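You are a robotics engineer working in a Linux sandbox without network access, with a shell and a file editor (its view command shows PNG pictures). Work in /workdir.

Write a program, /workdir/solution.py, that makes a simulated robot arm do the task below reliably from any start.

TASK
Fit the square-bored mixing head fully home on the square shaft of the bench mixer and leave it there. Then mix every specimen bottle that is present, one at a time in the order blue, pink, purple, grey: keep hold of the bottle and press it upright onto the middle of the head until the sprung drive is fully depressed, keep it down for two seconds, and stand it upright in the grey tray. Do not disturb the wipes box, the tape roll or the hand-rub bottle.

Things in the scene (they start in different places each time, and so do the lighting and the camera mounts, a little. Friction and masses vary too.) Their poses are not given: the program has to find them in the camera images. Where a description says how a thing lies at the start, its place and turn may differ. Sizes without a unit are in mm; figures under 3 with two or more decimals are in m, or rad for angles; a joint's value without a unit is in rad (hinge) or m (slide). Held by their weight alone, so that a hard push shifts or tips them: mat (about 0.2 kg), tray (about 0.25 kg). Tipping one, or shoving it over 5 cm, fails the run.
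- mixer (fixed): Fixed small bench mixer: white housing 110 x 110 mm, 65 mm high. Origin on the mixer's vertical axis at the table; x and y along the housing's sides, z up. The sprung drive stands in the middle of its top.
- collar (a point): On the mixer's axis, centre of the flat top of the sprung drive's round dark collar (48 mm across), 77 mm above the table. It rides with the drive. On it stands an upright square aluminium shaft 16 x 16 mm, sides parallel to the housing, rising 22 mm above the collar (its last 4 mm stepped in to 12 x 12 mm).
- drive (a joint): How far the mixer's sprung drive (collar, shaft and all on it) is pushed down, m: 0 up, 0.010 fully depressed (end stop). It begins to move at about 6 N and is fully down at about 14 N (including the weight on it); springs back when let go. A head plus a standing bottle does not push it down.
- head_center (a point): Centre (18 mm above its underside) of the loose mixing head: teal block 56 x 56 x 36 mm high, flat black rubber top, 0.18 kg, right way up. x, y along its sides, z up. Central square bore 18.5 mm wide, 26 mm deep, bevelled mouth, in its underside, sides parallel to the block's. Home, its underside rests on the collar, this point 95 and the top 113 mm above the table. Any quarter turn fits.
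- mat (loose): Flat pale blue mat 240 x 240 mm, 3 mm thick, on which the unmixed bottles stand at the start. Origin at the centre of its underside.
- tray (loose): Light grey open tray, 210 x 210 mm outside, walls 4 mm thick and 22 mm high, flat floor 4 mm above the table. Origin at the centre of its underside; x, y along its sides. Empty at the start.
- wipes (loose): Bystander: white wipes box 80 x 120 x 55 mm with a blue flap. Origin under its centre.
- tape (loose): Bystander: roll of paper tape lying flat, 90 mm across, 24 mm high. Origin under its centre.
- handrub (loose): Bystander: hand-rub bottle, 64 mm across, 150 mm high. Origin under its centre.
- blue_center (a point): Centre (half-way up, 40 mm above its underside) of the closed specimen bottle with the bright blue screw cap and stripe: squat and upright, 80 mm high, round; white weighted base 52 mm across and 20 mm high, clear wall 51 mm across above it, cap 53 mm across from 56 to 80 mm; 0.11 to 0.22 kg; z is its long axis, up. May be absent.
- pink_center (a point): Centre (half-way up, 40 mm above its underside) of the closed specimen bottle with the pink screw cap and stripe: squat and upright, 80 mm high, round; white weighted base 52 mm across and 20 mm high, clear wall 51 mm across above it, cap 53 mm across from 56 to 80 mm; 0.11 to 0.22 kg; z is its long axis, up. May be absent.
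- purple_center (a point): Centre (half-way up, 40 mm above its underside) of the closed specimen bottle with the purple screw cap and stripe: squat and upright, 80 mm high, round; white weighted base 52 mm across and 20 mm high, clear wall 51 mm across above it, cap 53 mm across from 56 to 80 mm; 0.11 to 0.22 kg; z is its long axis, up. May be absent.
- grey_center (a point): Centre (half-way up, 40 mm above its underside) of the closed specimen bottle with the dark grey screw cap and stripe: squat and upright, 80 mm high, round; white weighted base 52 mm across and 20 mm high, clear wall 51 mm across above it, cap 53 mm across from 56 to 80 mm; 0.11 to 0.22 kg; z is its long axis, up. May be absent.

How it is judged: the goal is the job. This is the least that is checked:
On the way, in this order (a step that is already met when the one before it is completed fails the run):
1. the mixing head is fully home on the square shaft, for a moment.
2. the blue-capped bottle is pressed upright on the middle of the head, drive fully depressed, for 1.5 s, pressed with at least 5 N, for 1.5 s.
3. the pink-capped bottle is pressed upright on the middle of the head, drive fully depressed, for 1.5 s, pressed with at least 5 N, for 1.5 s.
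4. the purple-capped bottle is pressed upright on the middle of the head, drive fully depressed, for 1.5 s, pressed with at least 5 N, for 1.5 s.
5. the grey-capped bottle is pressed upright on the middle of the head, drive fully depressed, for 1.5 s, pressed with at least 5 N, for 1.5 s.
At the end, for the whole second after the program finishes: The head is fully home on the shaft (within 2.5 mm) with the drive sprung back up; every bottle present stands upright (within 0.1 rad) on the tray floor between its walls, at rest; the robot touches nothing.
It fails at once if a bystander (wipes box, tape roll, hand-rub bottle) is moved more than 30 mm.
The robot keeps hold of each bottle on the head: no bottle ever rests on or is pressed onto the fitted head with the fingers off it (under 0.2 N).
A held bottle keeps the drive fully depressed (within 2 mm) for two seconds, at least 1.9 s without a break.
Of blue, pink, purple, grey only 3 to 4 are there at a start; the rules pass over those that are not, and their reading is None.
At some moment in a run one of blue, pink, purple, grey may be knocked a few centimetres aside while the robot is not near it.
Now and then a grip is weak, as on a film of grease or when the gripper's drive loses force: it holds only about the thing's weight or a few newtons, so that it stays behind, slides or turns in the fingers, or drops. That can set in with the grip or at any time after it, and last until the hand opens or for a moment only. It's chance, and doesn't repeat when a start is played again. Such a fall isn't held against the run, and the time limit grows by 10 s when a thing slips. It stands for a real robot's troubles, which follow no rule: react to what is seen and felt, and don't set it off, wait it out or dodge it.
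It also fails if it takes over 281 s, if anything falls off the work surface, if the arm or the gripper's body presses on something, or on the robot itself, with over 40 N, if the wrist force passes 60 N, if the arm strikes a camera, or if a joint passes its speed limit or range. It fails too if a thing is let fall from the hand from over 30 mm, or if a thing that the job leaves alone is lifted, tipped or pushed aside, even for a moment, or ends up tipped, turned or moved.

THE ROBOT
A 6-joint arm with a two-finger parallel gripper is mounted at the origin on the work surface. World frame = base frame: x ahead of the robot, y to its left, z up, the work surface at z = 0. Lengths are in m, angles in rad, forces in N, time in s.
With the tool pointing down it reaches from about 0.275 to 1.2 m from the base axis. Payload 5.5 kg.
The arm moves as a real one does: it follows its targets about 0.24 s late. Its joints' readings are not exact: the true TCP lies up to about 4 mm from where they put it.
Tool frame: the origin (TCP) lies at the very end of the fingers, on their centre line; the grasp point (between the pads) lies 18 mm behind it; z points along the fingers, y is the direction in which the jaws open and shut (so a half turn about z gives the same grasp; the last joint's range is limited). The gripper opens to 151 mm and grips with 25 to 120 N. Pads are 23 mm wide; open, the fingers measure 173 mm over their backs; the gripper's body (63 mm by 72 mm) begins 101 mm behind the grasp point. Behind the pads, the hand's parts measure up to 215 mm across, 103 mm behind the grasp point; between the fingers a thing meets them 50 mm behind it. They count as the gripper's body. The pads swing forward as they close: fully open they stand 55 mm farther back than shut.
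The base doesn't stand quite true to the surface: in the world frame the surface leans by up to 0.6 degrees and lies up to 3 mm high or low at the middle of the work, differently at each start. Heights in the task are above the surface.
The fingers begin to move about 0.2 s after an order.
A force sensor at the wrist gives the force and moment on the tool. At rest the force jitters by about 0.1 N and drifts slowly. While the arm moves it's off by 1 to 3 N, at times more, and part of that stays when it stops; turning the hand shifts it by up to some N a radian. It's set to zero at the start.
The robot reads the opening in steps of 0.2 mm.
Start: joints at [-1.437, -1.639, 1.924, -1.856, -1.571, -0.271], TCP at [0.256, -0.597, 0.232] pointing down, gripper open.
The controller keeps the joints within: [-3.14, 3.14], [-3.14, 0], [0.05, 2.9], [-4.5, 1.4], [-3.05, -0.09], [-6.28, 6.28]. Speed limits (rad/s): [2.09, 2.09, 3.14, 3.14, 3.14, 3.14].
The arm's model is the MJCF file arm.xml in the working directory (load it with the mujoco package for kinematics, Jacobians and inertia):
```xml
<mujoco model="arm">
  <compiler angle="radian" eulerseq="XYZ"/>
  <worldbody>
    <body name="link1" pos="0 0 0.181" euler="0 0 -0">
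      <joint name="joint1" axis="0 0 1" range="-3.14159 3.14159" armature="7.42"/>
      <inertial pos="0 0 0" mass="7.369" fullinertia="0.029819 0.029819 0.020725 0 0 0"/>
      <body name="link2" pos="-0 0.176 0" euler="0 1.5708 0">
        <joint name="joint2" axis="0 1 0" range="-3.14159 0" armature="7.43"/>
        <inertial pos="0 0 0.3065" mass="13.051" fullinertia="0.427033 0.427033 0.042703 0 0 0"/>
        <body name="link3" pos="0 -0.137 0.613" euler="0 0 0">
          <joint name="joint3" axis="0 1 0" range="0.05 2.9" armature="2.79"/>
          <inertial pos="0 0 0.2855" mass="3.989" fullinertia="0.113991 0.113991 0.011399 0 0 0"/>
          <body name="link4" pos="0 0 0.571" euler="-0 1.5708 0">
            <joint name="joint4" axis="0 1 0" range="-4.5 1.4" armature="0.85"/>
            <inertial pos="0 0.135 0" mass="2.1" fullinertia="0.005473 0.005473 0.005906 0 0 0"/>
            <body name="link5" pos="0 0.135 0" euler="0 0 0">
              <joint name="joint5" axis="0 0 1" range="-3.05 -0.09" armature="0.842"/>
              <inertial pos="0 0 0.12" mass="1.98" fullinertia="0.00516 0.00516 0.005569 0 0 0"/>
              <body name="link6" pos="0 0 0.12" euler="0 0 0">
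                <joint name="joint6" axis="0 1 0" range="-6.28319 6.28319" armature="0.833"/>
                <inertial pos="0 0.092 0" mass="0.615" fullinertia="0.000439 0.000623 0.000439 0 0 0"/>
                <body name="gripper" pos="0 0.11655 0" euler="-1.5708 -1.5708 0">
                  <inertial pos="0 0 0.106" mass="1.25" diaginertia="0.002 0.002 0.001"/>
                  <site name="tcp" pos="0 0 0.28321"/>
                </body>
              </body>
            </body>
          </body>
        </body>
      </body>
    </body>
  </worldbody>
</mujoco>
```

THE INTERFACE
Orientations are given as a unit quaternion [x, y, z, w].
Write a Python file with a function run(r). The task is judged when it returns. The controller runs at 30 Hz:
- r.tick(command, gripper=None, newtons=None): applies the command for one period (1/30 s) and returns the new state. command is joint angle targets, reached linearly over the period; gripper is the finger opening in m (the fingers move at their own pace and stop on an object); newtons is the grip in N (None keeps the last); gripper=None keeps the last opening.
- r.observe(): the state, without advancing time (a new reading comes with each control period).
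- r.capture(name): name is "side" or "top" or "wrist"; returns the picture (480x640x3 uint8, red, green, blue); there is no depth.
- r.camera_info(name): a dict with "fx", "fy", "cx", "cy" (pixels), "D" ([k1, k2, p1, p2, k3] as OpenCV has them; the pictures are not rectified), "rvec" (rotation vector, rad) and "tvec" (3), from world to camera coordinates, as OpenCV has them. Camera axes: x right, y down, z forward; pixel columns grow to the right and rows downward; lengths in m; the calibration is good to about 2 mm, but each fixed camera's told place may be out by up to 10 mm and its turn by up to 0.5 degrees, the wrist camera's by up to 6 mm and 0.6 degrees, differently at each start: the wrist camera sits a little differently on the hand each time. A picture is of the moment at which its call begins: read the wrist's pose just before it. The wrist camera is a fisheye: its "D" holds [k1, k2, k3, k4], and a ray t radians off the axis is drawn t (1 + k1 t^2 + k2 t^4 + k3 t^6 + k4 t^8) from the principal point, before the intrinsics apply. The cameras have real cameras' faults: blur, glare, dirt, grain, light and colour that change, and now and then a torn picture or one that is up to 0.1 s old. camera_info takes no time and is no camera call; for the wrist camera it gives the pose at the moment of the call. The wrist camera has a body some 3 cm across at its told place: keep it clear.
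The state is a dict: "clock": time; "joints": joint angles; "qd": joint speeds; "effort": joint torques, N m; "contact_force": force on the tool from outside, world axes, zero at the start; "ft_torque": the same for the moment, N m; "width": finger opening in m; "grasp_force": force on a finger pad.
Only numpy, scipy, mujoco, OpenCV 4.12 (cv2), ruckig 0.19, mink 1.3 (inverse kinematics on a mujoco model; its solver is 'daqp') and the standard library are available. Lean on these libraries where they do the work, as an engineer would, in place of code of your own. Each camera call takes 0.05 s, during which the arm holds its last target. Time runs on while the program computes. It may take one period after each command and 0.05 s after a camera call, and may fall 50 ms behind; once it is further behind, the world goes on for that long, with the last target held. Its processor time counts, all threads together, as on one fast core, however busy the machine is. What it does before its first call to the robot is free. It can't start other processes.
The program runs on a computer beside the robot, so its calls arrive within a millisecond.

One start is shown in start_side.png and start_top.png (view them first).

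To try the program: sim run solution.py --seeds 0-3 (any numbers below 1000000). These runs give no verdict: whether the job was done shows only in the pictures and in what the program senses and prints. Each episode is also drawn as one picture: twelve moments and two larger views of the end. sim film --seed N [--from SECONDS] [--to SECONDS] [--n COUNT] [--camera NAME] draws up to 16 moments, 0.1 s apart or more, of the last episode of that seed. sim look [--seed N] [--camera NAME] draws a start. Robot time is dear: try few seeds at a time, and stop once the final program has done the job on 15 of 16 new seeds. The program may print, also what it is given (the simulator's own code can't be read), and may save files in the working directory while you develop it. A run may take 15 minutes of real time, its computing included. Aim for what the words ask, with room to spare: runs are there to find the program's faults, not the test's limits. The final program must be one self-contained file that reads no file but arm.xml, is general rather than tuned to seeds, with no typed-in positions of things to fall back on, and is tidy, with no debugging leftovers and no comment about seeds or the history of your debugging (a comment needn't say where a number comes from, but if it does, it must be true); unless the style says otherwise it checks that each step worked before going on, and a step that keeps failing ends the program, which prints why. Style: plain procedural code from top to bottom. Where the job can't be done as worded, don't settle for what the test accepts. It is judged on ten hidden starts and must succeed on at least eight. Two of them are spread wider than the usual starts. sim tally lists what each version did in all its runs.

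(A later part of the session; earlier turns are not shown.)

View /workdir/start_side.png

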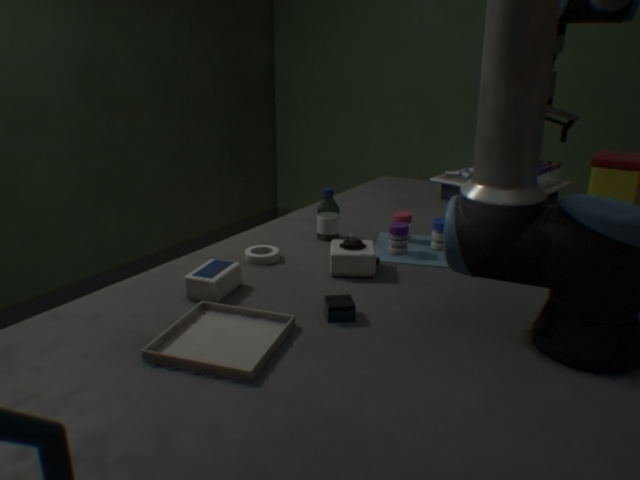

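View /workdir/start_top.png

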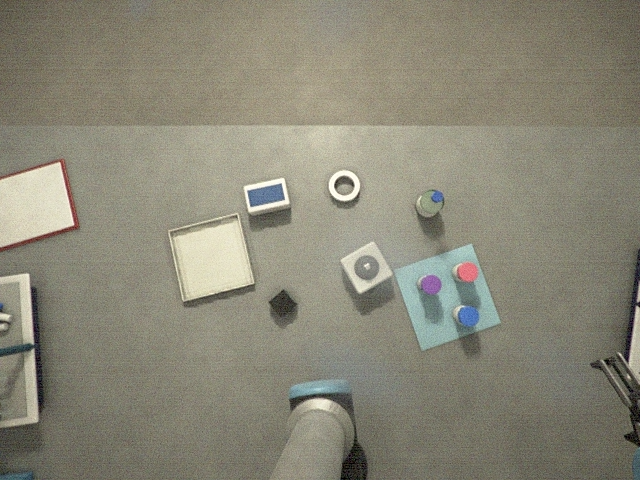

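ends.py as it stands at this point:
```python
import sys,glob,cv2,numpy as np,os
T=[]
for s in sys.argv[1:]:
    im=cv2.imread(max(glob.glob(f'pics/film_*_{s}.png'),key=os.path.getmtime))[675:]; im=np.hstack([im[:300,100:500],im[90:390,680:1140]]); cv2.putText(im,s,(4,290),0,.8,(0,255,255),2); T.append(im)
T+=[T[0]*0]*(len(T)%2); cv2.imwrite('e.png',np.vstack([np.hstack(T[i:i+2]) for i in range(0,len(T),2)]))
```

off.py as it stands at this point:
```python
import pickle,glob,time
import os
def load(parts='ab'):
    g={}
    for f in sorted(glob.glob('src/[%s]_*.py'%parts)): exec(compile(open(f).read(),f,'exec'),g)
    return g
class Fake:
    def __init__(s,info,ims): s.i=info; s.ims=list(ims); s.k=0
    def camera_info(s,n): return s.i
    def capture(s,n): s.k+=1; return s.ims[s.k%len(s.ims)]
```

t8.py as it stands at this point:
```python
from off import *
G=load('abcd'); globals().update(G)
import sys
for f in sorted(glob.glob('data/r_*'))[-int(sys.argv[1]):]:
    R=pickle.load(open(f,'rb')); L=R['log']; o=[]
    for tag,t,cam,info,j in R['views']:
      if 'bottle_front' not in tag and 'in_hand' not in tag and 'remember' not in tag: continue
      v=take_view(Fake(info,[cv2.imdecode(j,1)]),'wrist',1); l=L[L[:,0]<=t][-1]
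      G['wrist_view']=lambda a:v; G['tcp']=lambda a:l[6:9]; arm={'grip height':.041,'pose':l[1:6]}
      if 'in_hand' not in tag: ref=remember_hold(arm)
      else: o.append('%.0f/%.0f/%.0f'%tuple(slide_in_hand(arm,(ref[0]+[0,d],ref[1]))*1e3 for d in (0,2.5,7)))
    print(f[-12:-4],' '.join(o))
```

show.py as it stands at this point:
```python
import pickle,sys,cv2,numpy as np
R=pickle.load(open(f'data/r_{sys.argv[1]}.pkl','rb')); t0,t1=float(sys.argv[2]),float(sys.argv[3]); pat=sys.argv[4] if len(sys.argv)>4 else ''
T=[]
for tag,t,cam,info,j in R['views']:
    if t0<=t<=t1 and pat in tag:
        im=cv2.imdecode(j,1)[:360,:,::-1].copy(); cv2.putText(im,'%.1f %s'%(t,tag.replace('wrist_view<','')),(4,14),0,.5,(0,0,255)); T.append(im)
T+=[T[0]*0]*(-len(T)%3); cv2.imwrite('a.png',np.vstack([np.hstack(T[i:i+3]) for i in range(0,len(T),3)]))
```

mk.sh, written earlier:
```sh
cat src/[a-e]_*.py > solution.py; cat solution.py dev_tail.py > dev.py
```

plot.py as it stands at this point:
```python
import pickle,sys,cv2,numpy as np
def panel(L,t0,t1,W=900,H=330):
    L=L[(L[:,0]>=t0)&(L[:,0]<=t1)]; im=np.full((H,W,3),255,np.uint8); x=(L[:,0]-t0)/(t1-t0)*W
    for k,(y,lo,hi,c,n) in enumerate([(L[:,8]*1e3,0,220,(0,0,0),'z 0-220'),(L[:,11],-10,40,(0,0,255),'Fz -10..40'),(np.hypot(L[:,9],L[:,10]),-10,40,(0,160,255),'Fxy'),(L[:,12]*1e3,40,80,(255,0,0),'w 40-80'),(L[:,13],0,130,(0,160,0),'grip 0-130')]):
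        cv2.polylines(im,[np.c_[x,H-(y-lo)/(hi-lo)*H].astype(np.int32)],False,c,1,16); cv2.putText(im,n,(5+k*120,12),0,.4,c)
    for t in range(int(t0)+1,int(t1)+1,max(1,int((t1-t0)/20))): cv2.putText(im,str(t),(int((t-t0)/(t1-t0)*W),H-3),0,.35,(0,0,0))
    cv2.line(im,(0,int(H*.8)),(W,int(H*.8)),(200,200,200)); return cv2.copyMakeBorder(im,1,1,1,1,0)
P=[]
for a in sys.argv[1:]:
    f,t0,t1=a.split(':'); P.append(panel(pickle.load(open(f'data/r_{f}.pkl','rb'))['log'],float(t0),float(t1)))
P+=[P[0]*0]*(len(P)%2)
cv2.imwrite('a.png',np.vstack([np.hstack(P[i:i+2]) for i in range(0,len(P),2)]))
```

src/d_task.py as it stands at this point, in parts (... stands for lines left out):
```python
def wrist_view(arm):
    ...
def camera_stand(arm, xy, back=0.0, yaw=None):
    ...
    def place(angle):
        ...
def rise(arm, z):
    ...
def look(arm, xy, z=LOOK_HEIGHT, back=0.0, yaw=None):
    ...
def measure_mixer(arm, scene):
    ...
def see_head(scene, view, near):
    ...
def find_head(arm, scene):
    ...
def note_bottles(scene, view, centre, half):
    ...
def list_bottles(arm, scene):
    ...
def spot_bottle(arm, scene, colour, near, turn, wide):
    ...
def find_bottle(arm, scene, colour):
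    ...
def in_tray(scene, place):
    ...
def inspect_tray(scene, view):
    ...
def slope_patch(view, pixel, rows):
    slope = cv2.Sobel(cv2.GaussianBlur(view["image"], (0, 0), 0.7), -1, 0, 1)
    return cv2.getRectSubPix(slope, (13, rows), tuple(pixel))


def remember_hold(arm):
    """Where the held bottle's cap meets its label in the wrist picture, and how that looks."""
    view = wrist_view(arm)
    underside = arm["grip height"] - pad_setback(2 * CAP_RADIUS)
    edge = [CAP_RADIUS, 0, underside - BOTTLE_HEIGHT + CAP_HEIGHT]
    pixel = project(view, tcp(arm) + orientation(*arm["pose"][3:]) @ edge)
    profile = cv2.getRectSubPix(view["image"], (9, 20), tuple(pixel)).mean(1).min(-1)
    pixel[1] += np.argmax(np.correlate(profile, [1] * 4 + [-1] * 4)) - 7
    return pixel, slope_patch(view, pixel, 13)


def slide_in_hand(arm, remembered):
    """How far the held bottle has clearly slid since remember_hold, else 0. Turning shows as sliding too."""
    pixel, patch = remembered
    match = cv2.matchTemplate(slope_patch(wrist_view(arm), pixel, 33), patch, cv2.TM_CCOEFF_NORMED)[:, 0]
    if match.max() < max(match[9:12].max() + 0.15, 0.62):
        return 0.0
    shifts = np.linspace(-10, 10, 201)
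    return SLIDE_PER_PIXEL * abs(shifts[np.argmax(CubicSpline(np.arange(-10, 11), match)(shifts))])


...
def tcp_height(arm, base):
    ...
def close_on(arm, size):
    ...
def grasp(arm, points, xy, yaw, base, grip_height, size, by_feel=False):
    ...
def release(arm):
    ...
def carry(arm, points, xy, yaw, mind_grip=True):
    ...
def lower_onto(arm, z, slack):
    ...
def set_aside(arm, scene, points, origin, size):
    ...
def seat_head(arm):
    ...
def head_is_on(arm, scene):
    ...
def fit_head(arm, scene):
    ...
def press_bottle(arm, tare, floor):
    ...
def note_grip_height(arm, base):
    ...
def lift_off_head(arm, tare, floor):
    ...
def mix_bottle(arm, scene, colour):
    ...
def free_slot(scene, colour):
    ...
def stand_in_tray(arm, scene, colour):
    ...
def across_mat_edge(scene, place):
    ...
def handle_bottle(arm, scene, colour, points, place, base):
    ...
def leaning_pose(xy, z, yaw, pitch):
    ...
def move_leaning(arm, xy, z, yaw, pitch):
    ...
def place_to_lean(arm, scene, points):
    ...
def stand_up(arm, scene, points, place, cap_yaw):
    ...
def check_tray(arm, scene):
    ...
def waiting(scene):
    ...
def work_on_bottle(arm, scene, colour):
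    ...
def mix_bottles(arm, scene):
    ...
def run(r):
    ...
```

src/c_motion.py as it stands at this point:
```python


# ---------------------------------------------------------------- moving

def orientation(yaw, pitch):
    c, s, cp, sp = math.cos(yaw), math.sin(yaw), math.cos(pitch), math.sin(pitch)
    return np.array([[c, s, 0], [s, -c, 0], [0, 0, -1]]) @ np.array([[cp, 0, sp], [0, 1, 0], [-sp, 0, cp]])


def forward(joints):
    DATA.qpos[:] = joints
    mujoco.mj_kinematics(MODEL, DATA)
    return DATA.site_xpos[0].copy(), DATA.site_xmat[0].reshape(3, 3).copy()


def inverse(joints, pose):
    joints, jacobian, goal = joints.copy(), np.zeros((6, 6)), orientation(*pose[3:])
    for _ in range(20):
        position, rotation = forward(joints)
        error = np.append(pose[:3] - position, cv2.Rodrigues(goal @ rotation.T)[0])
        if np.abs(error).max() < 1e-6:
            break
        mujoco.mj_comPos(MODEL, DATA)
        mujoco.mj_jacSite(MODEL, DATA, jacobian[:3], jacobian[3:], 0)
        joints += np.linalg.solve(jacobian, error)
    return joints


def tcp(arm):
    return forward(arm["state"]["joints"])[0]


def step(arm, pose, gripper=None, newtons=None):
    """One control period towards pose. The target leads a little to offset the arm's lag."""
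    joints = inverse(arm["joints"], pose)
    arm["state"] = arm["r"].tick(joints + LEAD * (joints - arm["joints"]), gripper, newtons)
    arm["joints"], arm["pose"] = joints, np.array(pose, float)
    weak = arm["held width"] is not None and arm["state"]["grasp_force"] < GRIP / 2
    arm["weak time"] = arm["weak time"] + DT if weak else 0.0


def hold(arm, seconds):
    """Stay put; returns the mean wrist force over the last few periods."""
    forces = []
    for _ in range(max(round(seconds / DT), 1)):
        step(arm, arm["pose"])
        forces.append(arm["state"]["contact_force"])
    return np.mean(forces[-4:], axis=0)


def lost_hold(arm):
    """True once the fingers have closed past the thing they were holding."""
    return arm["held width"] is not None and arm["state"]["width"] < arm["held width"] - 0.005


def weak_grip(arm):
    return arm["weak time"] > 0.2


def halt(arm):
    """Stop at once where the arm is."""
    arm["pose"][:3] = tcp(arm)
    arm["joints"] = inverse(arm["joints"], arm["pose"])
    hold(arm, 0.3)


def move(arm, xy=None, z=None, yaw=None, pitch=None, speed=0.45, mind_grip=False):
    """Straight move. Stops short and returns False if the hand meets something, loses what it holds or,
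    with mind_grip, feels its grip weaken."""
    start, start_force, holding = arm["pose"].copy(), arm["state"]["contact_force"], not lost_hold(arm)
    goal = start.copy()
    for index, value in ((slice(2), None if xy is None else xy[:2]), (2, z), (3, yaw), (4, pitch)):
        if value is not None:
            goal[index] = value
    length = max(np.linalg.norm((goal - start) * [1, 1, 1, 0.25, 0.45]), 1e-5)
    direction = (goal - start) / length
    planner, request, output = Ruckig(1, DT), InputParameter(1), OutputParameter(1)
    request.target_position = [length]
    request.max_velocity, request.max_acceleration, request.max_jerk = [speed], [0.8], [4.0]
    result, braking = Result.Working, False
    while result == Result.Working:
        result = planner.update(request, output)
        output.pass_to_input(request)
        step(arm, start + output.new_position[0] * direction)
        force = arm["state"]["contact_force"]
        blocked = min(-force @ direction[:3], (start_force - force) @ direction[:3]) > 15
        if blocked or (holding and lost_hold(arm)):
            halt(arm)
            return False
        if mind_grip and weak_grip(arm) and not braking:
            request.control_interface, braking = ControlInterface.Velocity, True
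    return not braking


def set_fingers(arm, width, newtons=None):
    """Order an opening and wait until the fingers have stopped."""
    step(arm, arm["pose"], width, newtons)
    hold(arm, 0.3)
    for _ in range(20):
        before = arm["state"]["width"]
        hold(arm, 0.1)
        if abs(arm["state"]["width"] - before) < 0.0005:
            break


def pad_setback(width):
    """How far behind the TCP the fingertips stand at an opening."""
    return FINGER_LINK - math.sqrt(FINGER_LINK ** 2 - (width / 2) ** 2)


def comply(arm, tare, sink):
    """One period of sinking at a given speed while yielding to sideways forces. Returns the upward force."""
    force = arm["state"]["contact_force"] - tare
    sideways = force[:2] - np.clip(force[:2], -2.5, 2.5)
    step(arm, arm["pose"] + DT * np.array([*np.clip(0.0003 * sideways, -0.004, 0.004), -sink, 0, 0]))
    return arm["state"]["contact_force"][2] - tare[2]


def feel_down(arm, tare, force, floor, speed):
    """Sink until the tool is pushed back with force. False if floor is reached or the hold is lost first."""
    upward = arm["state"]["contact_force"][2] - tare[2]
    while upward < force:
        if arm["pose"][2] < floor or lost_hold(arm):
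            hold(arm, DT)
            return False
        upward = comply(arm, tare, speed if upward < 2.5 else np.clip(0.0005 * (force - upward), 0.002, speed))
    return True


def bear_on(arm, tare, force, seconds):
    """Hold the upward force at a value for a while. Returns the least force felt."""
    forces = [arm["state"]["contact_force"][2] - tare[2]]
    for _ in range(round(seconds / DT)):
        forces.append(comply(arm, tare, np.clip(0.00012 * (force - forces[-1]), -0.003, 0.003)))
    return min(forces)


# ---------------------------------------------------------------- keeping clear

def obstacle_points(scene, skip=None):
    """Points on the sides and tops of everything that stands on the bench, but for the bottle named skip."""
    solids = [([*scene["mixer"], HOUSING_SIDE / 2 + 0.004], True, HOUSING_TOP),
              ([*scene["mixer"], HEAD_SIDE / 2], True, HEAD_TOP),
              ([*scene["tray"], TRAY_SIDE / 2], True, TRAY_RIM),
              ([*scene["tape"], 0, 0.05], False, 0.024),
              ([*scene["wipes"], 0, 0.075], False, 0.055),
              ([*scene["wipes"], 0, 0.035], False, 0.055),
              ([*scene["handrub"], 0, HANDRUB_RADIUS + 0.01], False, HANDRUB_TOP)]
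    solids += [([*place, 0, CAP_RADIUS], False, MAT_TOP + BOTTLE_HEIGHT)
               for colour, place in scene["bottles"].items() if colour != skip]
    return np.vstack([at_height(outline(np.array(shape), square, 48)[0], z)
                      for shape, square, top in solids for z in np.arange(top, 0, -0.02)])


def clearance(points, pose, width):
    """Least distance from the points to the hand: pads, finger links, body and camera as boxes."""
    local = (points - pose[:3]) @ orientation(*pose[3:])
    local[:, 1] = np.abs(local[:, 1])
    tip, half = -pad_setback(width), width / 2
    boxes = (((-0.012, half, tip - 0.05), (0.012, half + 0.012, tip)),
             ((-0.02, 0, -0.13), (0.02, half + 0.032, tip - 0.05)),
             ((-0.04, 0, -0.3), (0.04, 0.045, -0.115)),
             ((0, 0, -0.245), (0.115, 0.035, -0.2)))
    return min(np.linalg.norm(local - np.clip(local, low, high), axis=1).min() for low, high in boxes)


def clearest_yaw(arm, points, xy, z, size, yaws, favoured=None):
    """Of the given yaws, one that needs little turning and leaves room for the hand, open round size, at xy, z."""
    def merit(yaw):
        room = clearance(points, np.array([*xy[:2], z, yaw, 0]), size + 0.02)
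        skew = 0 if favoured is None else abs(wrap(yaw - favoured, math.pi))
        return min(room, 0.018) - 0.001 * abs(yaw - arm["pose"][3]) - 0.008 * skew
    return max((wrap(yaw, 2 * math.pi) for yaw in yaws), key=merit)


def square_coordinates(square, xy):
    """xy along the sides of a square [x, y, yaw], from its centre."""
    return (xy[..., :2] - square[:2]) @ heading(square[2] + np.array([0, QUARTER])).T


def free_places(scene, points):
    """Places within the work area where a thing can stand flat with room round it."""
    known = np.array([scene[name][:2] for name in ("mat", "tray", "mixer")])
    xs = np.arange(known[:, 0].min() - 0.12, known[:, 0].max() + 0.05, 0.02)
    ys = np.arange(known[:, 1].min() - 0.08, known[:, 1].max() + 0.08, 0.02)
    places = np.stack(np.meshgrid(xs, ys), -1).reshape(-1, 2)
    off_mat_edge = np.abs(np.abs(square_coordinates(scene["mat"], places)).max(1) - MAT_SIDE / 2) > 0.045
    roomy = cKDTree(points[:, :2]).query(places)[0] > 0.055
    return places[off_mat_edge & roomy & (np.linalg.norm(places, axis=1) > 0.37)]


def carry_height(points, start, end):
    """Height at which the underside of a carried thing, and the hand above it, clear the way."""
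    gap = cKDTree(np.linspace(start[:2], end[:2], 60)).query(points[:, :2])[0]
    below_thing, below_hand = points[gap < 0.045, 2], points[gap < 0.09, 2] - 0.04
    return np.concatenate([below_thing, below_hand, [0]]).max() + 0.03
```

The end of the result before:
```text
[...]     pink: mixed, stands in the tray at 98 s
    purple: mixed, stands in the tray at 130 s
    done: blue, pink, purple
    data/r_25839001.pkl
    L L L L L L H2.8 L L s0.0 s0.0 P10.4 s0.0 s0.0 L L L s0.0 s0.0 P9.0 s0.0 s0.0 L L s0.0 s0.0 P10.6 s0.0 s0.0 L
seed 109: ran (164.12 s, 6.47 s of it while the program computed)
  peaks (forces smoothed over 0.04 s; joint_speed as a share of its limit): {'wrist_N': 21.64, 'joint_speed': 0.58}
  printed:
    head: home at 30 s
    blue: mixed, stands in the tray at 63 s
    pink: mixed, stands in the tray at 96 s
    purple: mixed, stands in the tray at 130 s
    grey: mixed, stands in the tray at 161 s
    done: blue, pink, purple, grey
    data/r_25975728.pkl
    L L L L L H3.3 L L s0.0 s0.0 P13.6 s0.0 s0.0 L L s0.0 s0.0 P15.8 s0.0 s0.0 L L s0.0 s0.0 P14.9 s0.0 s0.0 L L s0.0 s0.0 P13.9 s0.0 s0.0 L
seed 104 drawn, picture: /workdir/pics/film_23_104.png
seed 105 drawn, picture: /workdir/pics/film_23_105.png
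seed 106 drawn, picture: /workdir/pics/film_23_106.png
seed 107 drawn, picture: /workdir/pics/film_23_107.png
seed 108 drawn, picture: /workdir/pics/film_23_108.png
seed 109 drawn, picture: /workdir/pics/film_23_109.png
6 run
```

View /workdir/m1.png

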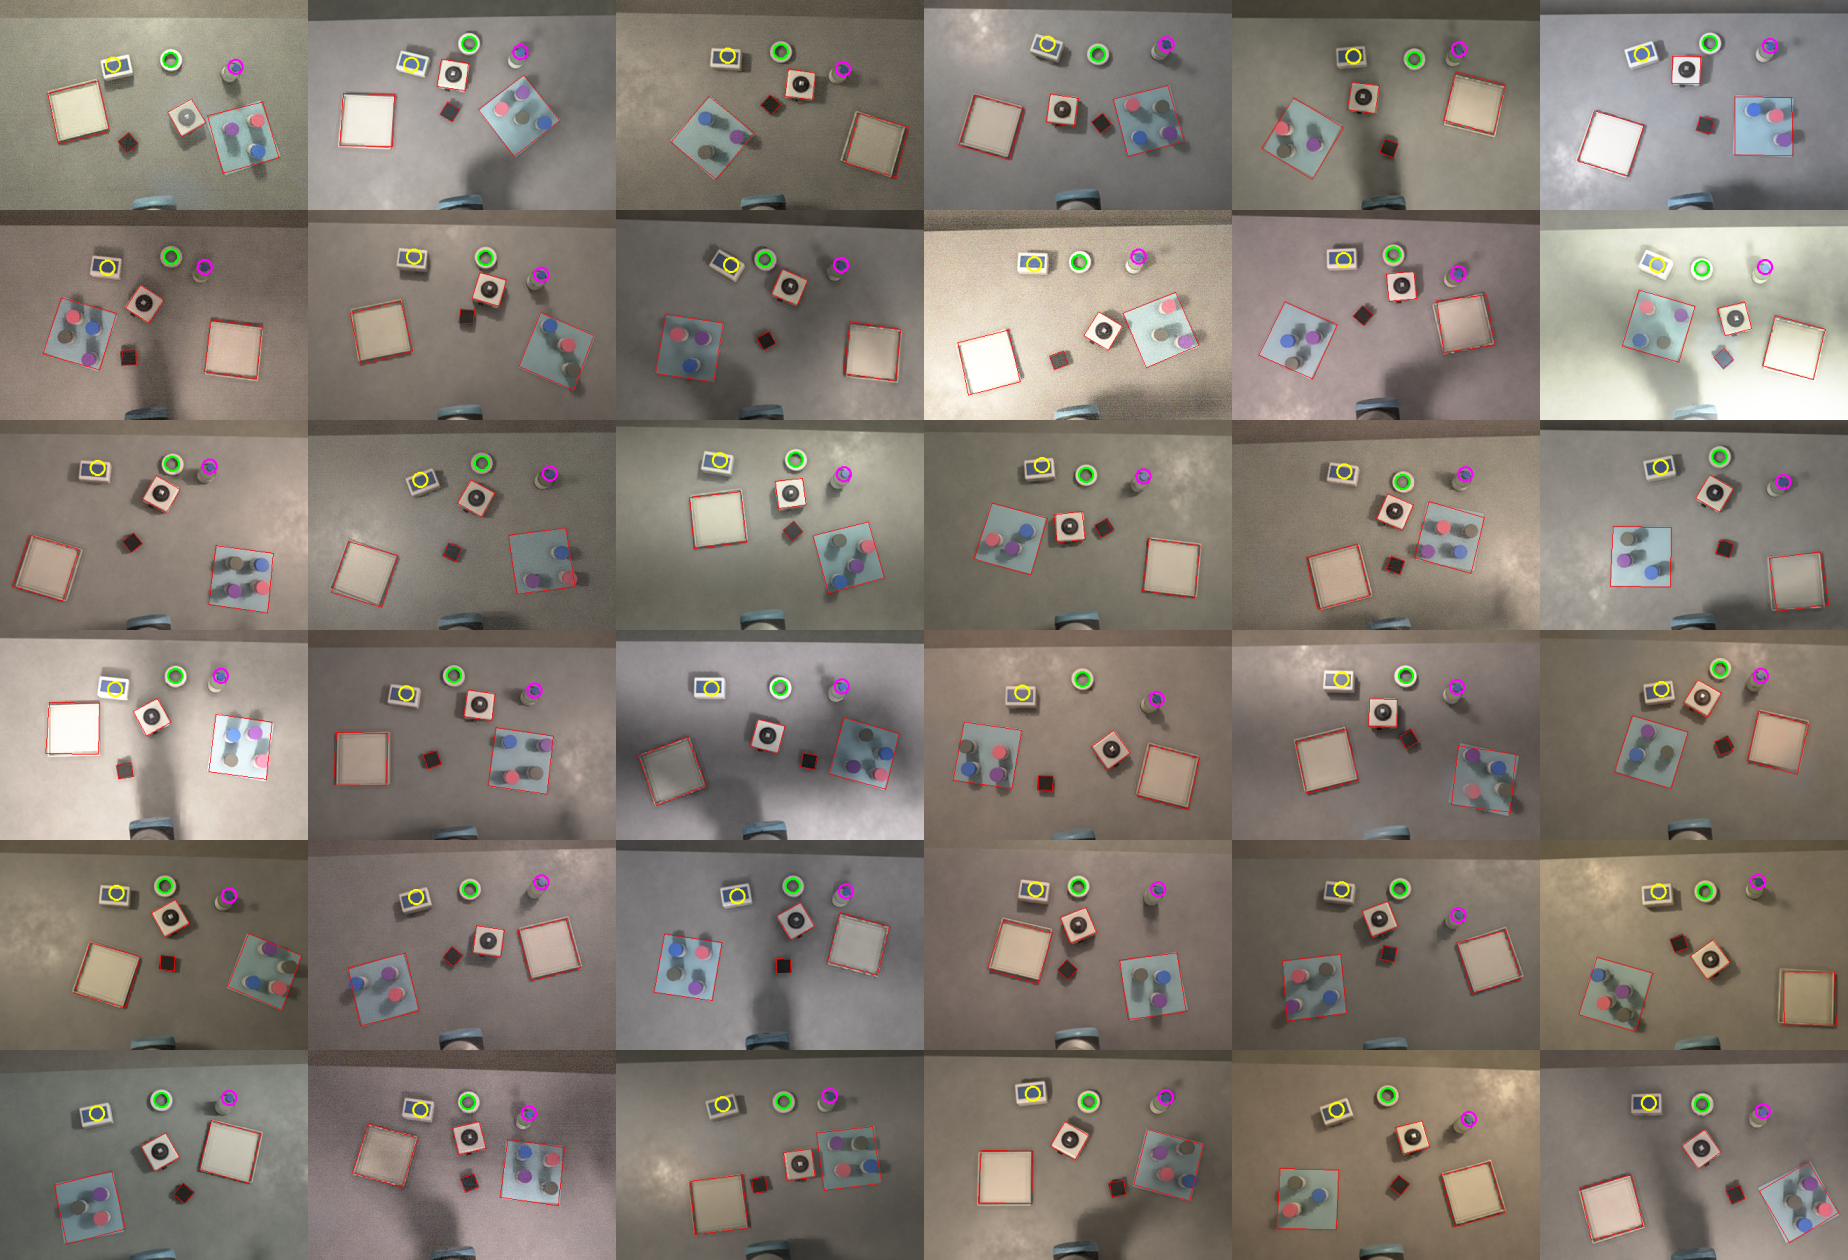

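```bash
cd /workdir; python plot.py 25708297:36:64 25708297:68:88 25708297:118:138 25652356:64:78 25647037:36:56 25975728:36:62; cp a.png b.png; python - <<'E'
import pickle,cv2,numpy as np
T=[]
for f,rs in [('25708297',[(36,60),(68,80),(118,130)]),('25652356',[(64,76)]),('25647037',[(36,50)])]:
  for tag,t,cam,info,j in pickle.load(open(f'data/r_{f}.pkl','rb'))['views']:
    if ('remember' in tag or 'in_hand' in tag) and any(a<t<b for a,b in rs):
        im=cv2.resize(cv2.imdecode(j,1)[190:310,260:360,::-1],None,fx=2.6,fy=2.6,interpolation=cv2.INTER_CUBIC); cv2.putText(im,'%.0f %s'%(t,tag.split('<')[1][:12]),(4,14),0,.5,(0,0,255)); T.append(im)
T+=[T[0]*0]*(-len(T)%7); cv2.imwrite('a.png',np.vstack([np.hstack(T[i:i+7]) for i in range(0,len(T),7)]))
E
python ends.py 104 105 106 107 108 109
```

View /workdir/b.png

View /workdir/a.png

View /workdir/e.png

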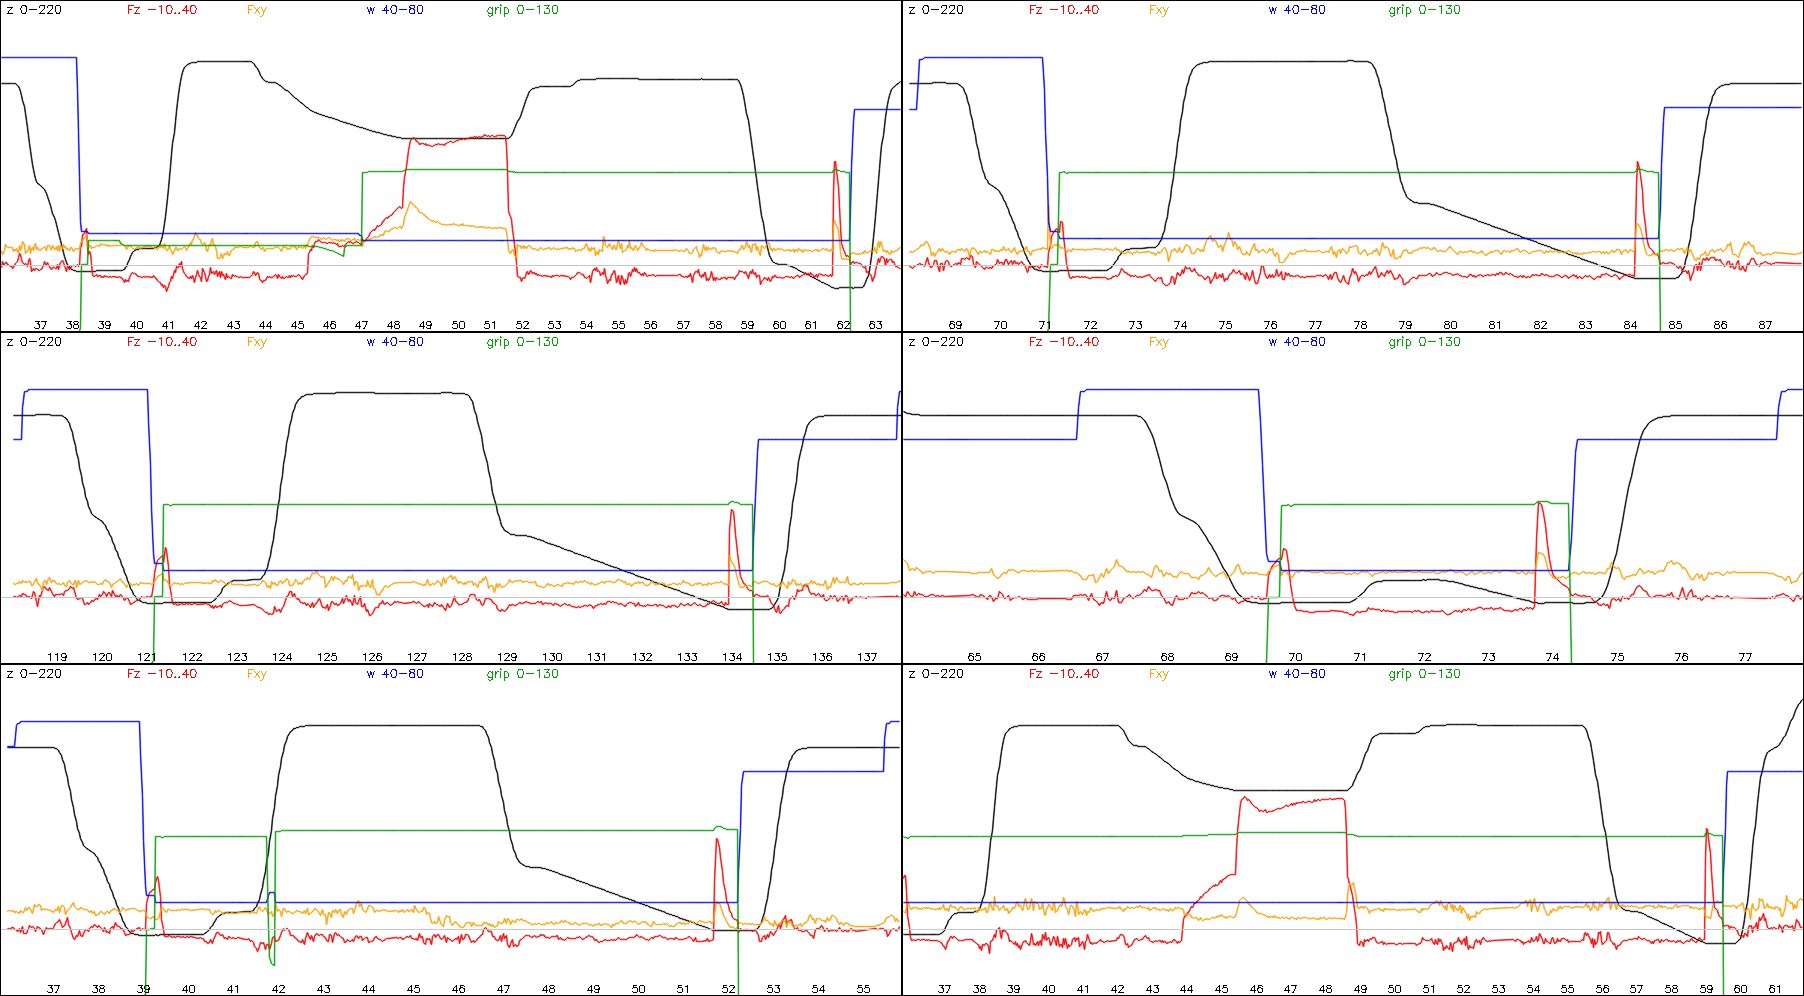

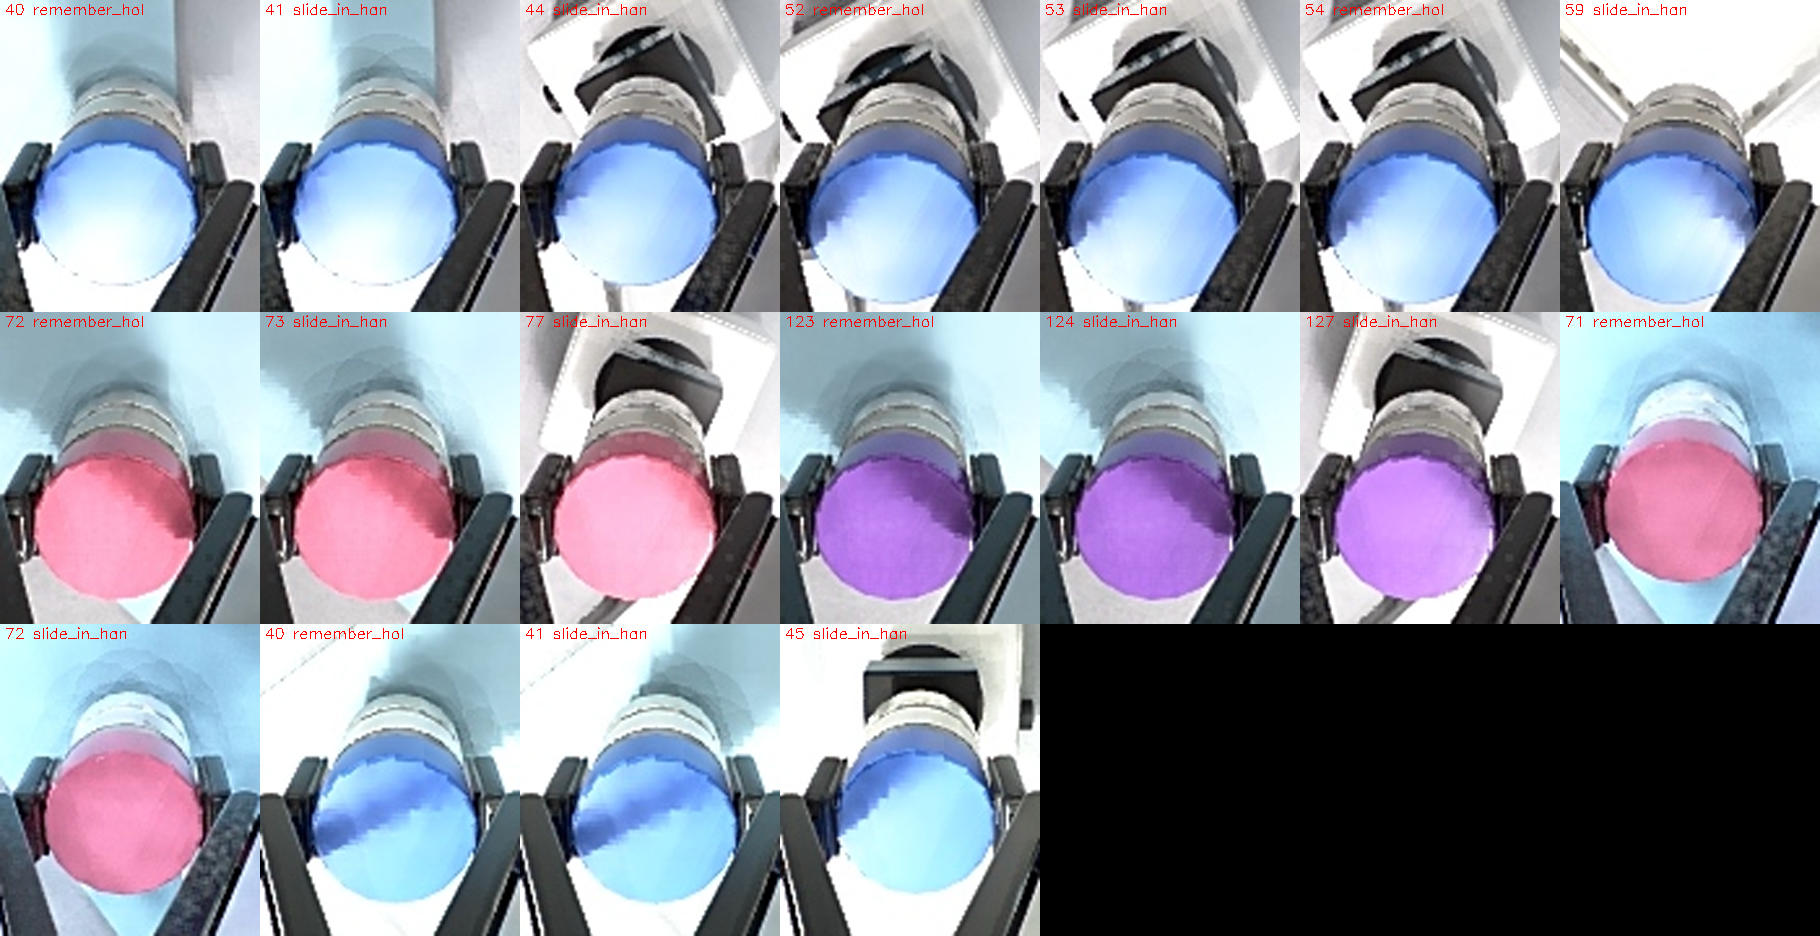

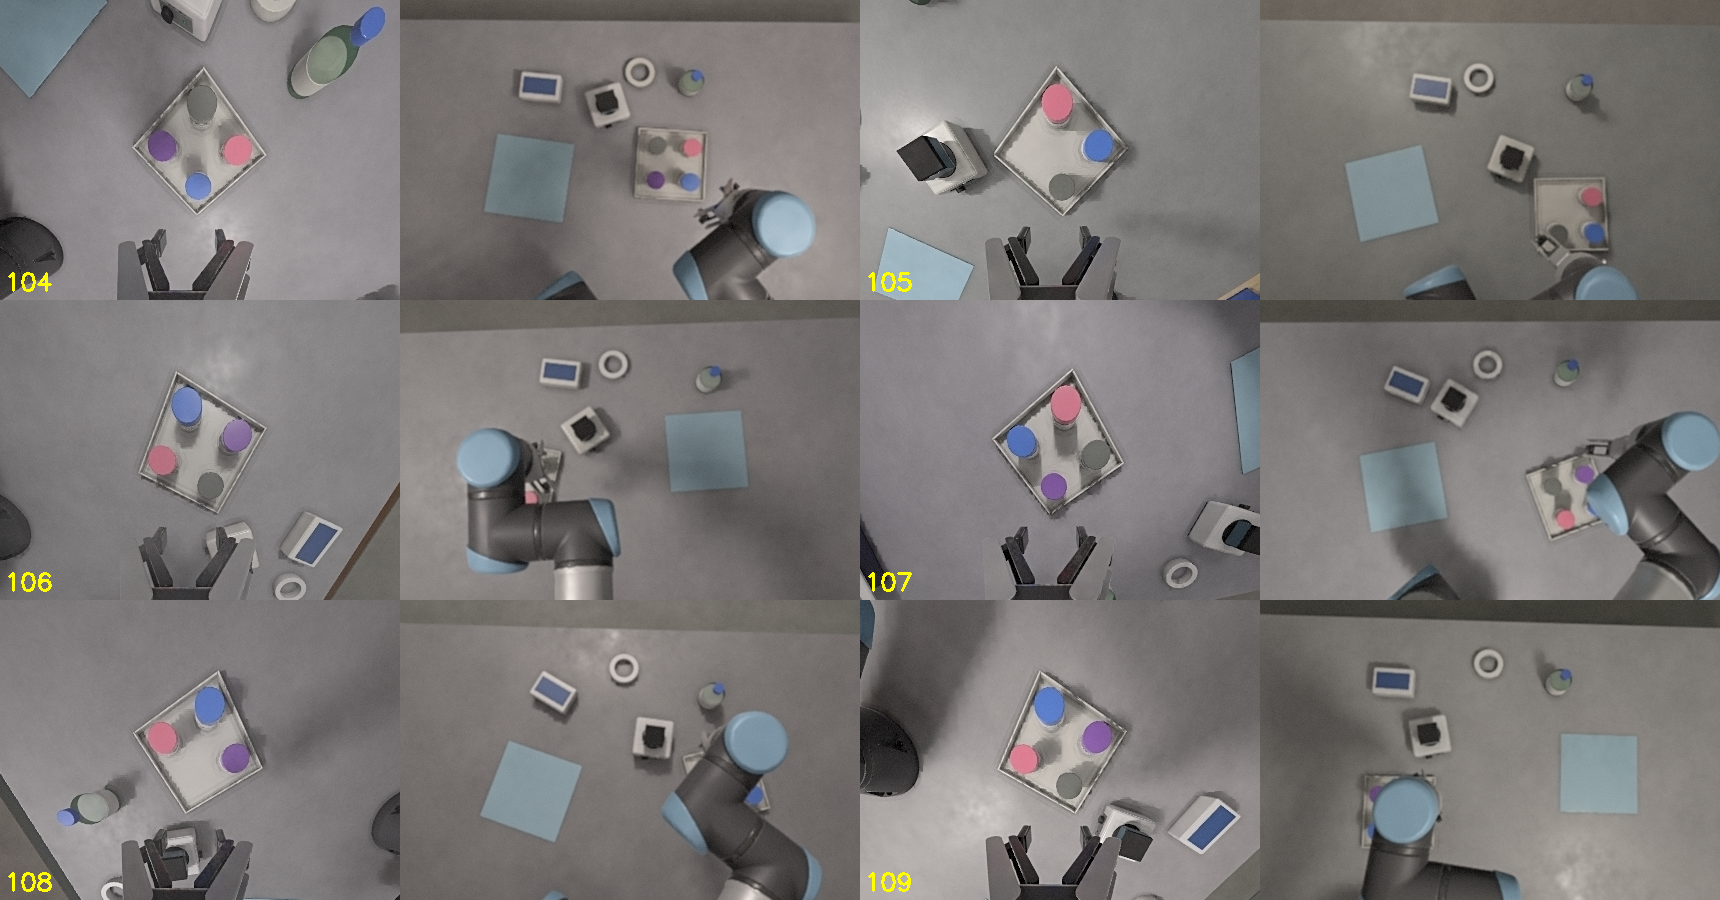

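```bash
cd /workdir; cat > t10.py <<'E'
from off import *
G=load('abcd'); globals().update(G)
from multiprocessing import Pool
CF=[(13,13,0,0),(13,23,3,0),(21,23,4,0),(21,23,4,1),(21,21,3,1),(25,25,5,1),(17,17,0,1),(21,23,4,2)]
def feat(v,mode):
    g=cv2.Sobel(cv2.GaussianBlur(v["image"],(0,0),.7),-1,0,1)
    if mode==1: g=np.tanh(g/.4)
    if mode==2: g=cv2.GaussianBlur(v["image"],(0,0),.7); g=np.tanh((g-cv2.GaussianBlur(g,(0,0),2))/.06)
    return g
def one(f):
    R=pickle.load(open(f,'rb')); L=R['log']; o=[]
    for tag,t,cam,info,j in R['views']:
      if 'bottle_front' not in tag and 'in_hand' not in tag and 'remember' not in tag: continue
      v=take_view(Fake(info,[cv2.imdecode(j,1)]),'wrist',1); l=L[L[:,0]<=t][-1]
      G['wrist_view']=lambda a:v; G['tcp']=lambda a:l[6:9]; arm={'grip height':.041,'pose':l[1:6]}
      if 'in_hand' not in tag:
          px=remember_hold(arm)[0]; refs=[cv2.getRectSubPix(feat(v,m),(w,h),tuple(px+[0,d])) for w,h,d,m in CF]; t0=t
      else:
          dip=L[(L[:,0]>t0)&(L[:,0]<t),13].min()<45; r=[]
          for ref,(w,h,d,m) in zip(refs,CF):
              M=cv2.matchTemplate(cv2.getRectSubPix(feat(v,m),(w,h+20),tuple(px+[0,d])),ref,cv2.TM_CCOEFF_NORMED)[:,0]
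              r.append((M.argmax()-10,M.max(),M[10],np.delete(M,[9,10,11]).max()))
          o.append((f[-12:-4],t,dip,np.array(r)))
    return o
if __name__=='__main__':
    O=sum(Pool(4).map(one,sorted(glob.glob('data/r_*'))),[]); np.set_printoptions(precision=2,suppress=True,linewidth=200)
    A=np.array([o[3] for o in O if not o[2]]); print(len(A))
    for k,c in enumerate(CF): print(c,'wrong',(abs(A[:,k,0])>1).sum(),'margin',np.sort(A[:,k,2]-A[:,k,3])[:8],'m0',np.sort(A[:,k,2])[:3])
    for o in O:
        if o[2]: print(o[:2],o[3][:,0],o[3][:,1],o[3][:,2])
E
python t10.py
```

```text
197
(13, 13, 0, 0) wrong 8 margin [-0.55 -0.5  -0.41 -0.19 -0.15 -0.15 -0.13 -0.1 ] m0 [0.16 0.26 0.31]
(13, 23, 3, 0) wrong 8 margin [-0.3  -0.29 -0.28 -0.25 -0.22 -0.2  -0.18 -0.16] m0 [0.11 0.16 0.16]
(21, 23, 4, 0) wrong 5 margin [-0.24 -0.14 -0.1  -0.09 -0.09  0.03  0.04  0.05] m0 [0.18 0.24 0.26]
(21, 23, 4, 1) wrong 5 margin [-0.14 -0.14 -0.06 -0.05 -0.01  0.02  0.02  0.07] m0 [0.21 0.31 0.31]
(21, 21, 3, 1) wrong 6 margin [-0.29 -0.19 -0.06 -0.06 -0.05 -0.03  0.01  0.06] m0 [0.11 0.3  0.31]
(25, 25, 5, 1) wrong 4 margin [-0.07 -0.07 -0.06 -0.05  0.08  0.09  0.1   0.12] m0 [0.25 0.32 0.34]
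(17, 17, 0, 1) wrong 6 margin [-0.2  -0.19 -0.19 -0.12 -0.09 -0.09 -0.05  0.  ] m0 [0.22 0.23 0.26]
(21, 23, 4, 2) wrong 4 margin [-0.39 -0.24 -0.18 -0.11  0.    0.02  0.13  0.2 ] m0 [0.16 0.16 0.21]
('22932597', 41.0583) [-1. -1. -1. -1. -1. -1. -1. -8.] [0.67 0.48 0.47 0.44 0.49 0.42 0.57 0.4 ] [0.63 0.44 0.37 0.31 0.34 0.28 0.46 0.3 ]
('23008879', 137.0333) [-4. -4. -4. -4. -4. -4. -4. -4.] [0.86 0.85 0.84 0.78 0.78 0.77 0.79 0.75] [0.15 0.15 0.2  0.15 0.15 0.16 0.06 0.13]
('25647037', 44.7583) [-2. -2. -2. -1. -2. -1. -2. -2.] [0.9  0.68 0.62 0.62 0.64 0.58 0.75 0.59] [0.14 0.33 0.27 0.42 0.41 0.38 0.31 0.18]
('25708297', 40.6833) [0. 0. 0. 0. 0. 0. 0. 0.] [0.99 0.99 0.99 0.98 0.97 0.98 0.96 0.98] [0.99 0.99 0.99 0.98 0.97 0.98 0.96 0.98]
('25708297', 43.6667) [0. 0. 0. 0. 0. 0. 0. 0.] [0.81 0.89 0.92 0.88 0.83 0.89 0.74 0.87] [0.81 0.89 0.92 0.88 0.83 0.89 0.74 0.87]
```

```bash
cd /workdir; python - <<'E'
s=open('src/d_task.py').read()
s=s.replace('''    slope = cv2.Sobel(cv2.GaussianBlur(view["image"], (0, 0), 0.7), -1, 0, 1)
    return cv2.getRectSubPix(slope, (13, rows), tuple(pixel))''','''    slope = np.tanh(cv2.Sobel(cv2.GaussianBlur(view["image"], (0, 0), 0.7), -1, 0, 1) / 0.4)
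    return cv2.getRectSubPix(slope, (25, rows), tuple(pixel))''')
s=s.replace('''    pixel[1] += np.argmax(np.correlate(profile, [1] * 4 + [-1] * 4)) - 7
    return pixel, slope_patch(view, pixel, 13)''','''    pixel[1] += np.argmax(np.correlate(profile, [1] * 4 + [-1] * 4)) - 2
    return pixel, slope_patch(view, pixel, 25)''')
s=s.replace('''"""Where the held bottle's cap meets its label in the wrist picture, and how that looks."""''','''"""The patch of the wrist picture, and its place, that shows the held bottle's label and the side of its cap."""''')
s=s.replace("pixel, 33), patch","pixel, 45), patch").replace("if match.max() < max(match[9:12].max() + 0.15, 0.62):","if match.max() < max(match[10] + 0.15, 0.5):")
open('src/d_task.py','w').write(s)
s=open('src/c_motion.py').read()
s=s.replace('< GRIP / 2','< 0.75 * GRIP')
open('src/c_motion.py','w').write(s)
E
cat > inj2.py <<'E'

# fault injection: slack grip in the press, and a drop over the head
_press = press_bottle; NP=[0]
def press_bottle(arm, tare, floor):
    NP[0]+=1
    if NP[0]==1: print('INJECT slack press',arm['state']['clock']); step(arm,arm['pose'],.0529)
    if NP[0]==4:
        print('INJECT drop on head',arm['state']['clock']); step(arm,arm['pose'],.058); hold(arm,.3); _step(arm,arm['pose']+[0,0,.0001,0,0]); w=arm['held width']; arm['held width']=None; move(arm,z=.21); set_fingers(arm,0); arm['held width']=w; return False
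    return _press(arm,tare,floor)
E
sh mk.sh; python t8.py 15 | tr ' ' '\n' | grep / | cut -d/ -f1 | sort | uniq -c; (cat dev.py inj1.py inj2.py; echo "PLAN={1:.3}") > devi.py; sim run devi.py --seeds 2,4
```

```text
    200 0
      1 15
      1 5
seed 2: ran (206.76 s, 7.91 s of it while the program computed)
  peaks (forces smoothed over 0.04 s; joint_speed as a share of its limit): {'wrist_N': 32.64, 'joint_speed': 0.64}
  printed:
    head: not fitted yet (weak grip)
    head: home at 49 s
    INJECT slack press 61.325
    the bottle stays behind on the head: holding it lower
    the bottle stays behind on the head: gripping it afresh
    blue: slipped on the head at 89 s
    blue: mixed, stands in the tray at 119 s
    purple: mixed, stands in the tray at 152 s
    INJECT drop on head 167.325
    grey: slipped on the head, fell from the hand at 171 s
    grey: mixed, stands in the tray at 204 s
    done: blue, purple, grey
    data/r_26471936.pkl
    L L L L L L L H2.5 L L s0.0 s0.0 P27.8 s27.3 s28.0 s0.0 L s0.0 s0.0 P7.9 s0.0 s0.0 L L s0.0 s0.0 P10.7 s0.0 s0.0 L L L s0.0 s0.0 L s0.0 s0.0 P10.0 s0.0 s0.0 L L
    weak 22.5-22.9 force 11.7
    weak 61.5-64.9 force 1.7
    weak 66.2-70.0 force 0.7
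    weak 71.2-75.8 force 0.7
seed 4: ran (39.38 s, 3.0 s of it while the program computed)
  peaks (forces smoothed over 0.04 s; joint_speed as a share of its limit): {'wrist_N': 14.64, 'joint_speed': 0.67}
  printed:
    INJECT drop 23.6417 [ 0.4834  0.0514  0.1493 -1.7964  0.    ]
    head: not fitted yet (dropped)
    stopped: the head is not to be seen the right way up
    data/r_26137633.pkl
    L L L L L L L L L L L L
seed 2 drawn, picture: /workdir/pics/film_25_2.png
seed 4 drawn, picture: /workdir/pics/film_25_4.png
2 run
```

```bash
cd /workdir; python show.py 26137633 20 40 look; cp a.png b.png; python plot.py 26471936:14:50 26471936:58:90; sim film --seed 4 --from 23.4 --to 25 --n 8 --camera wrist
```

View /workdir/b.png

View /workdir/a.png

```text
picture: /workdir/pics/part_2_4.png
```

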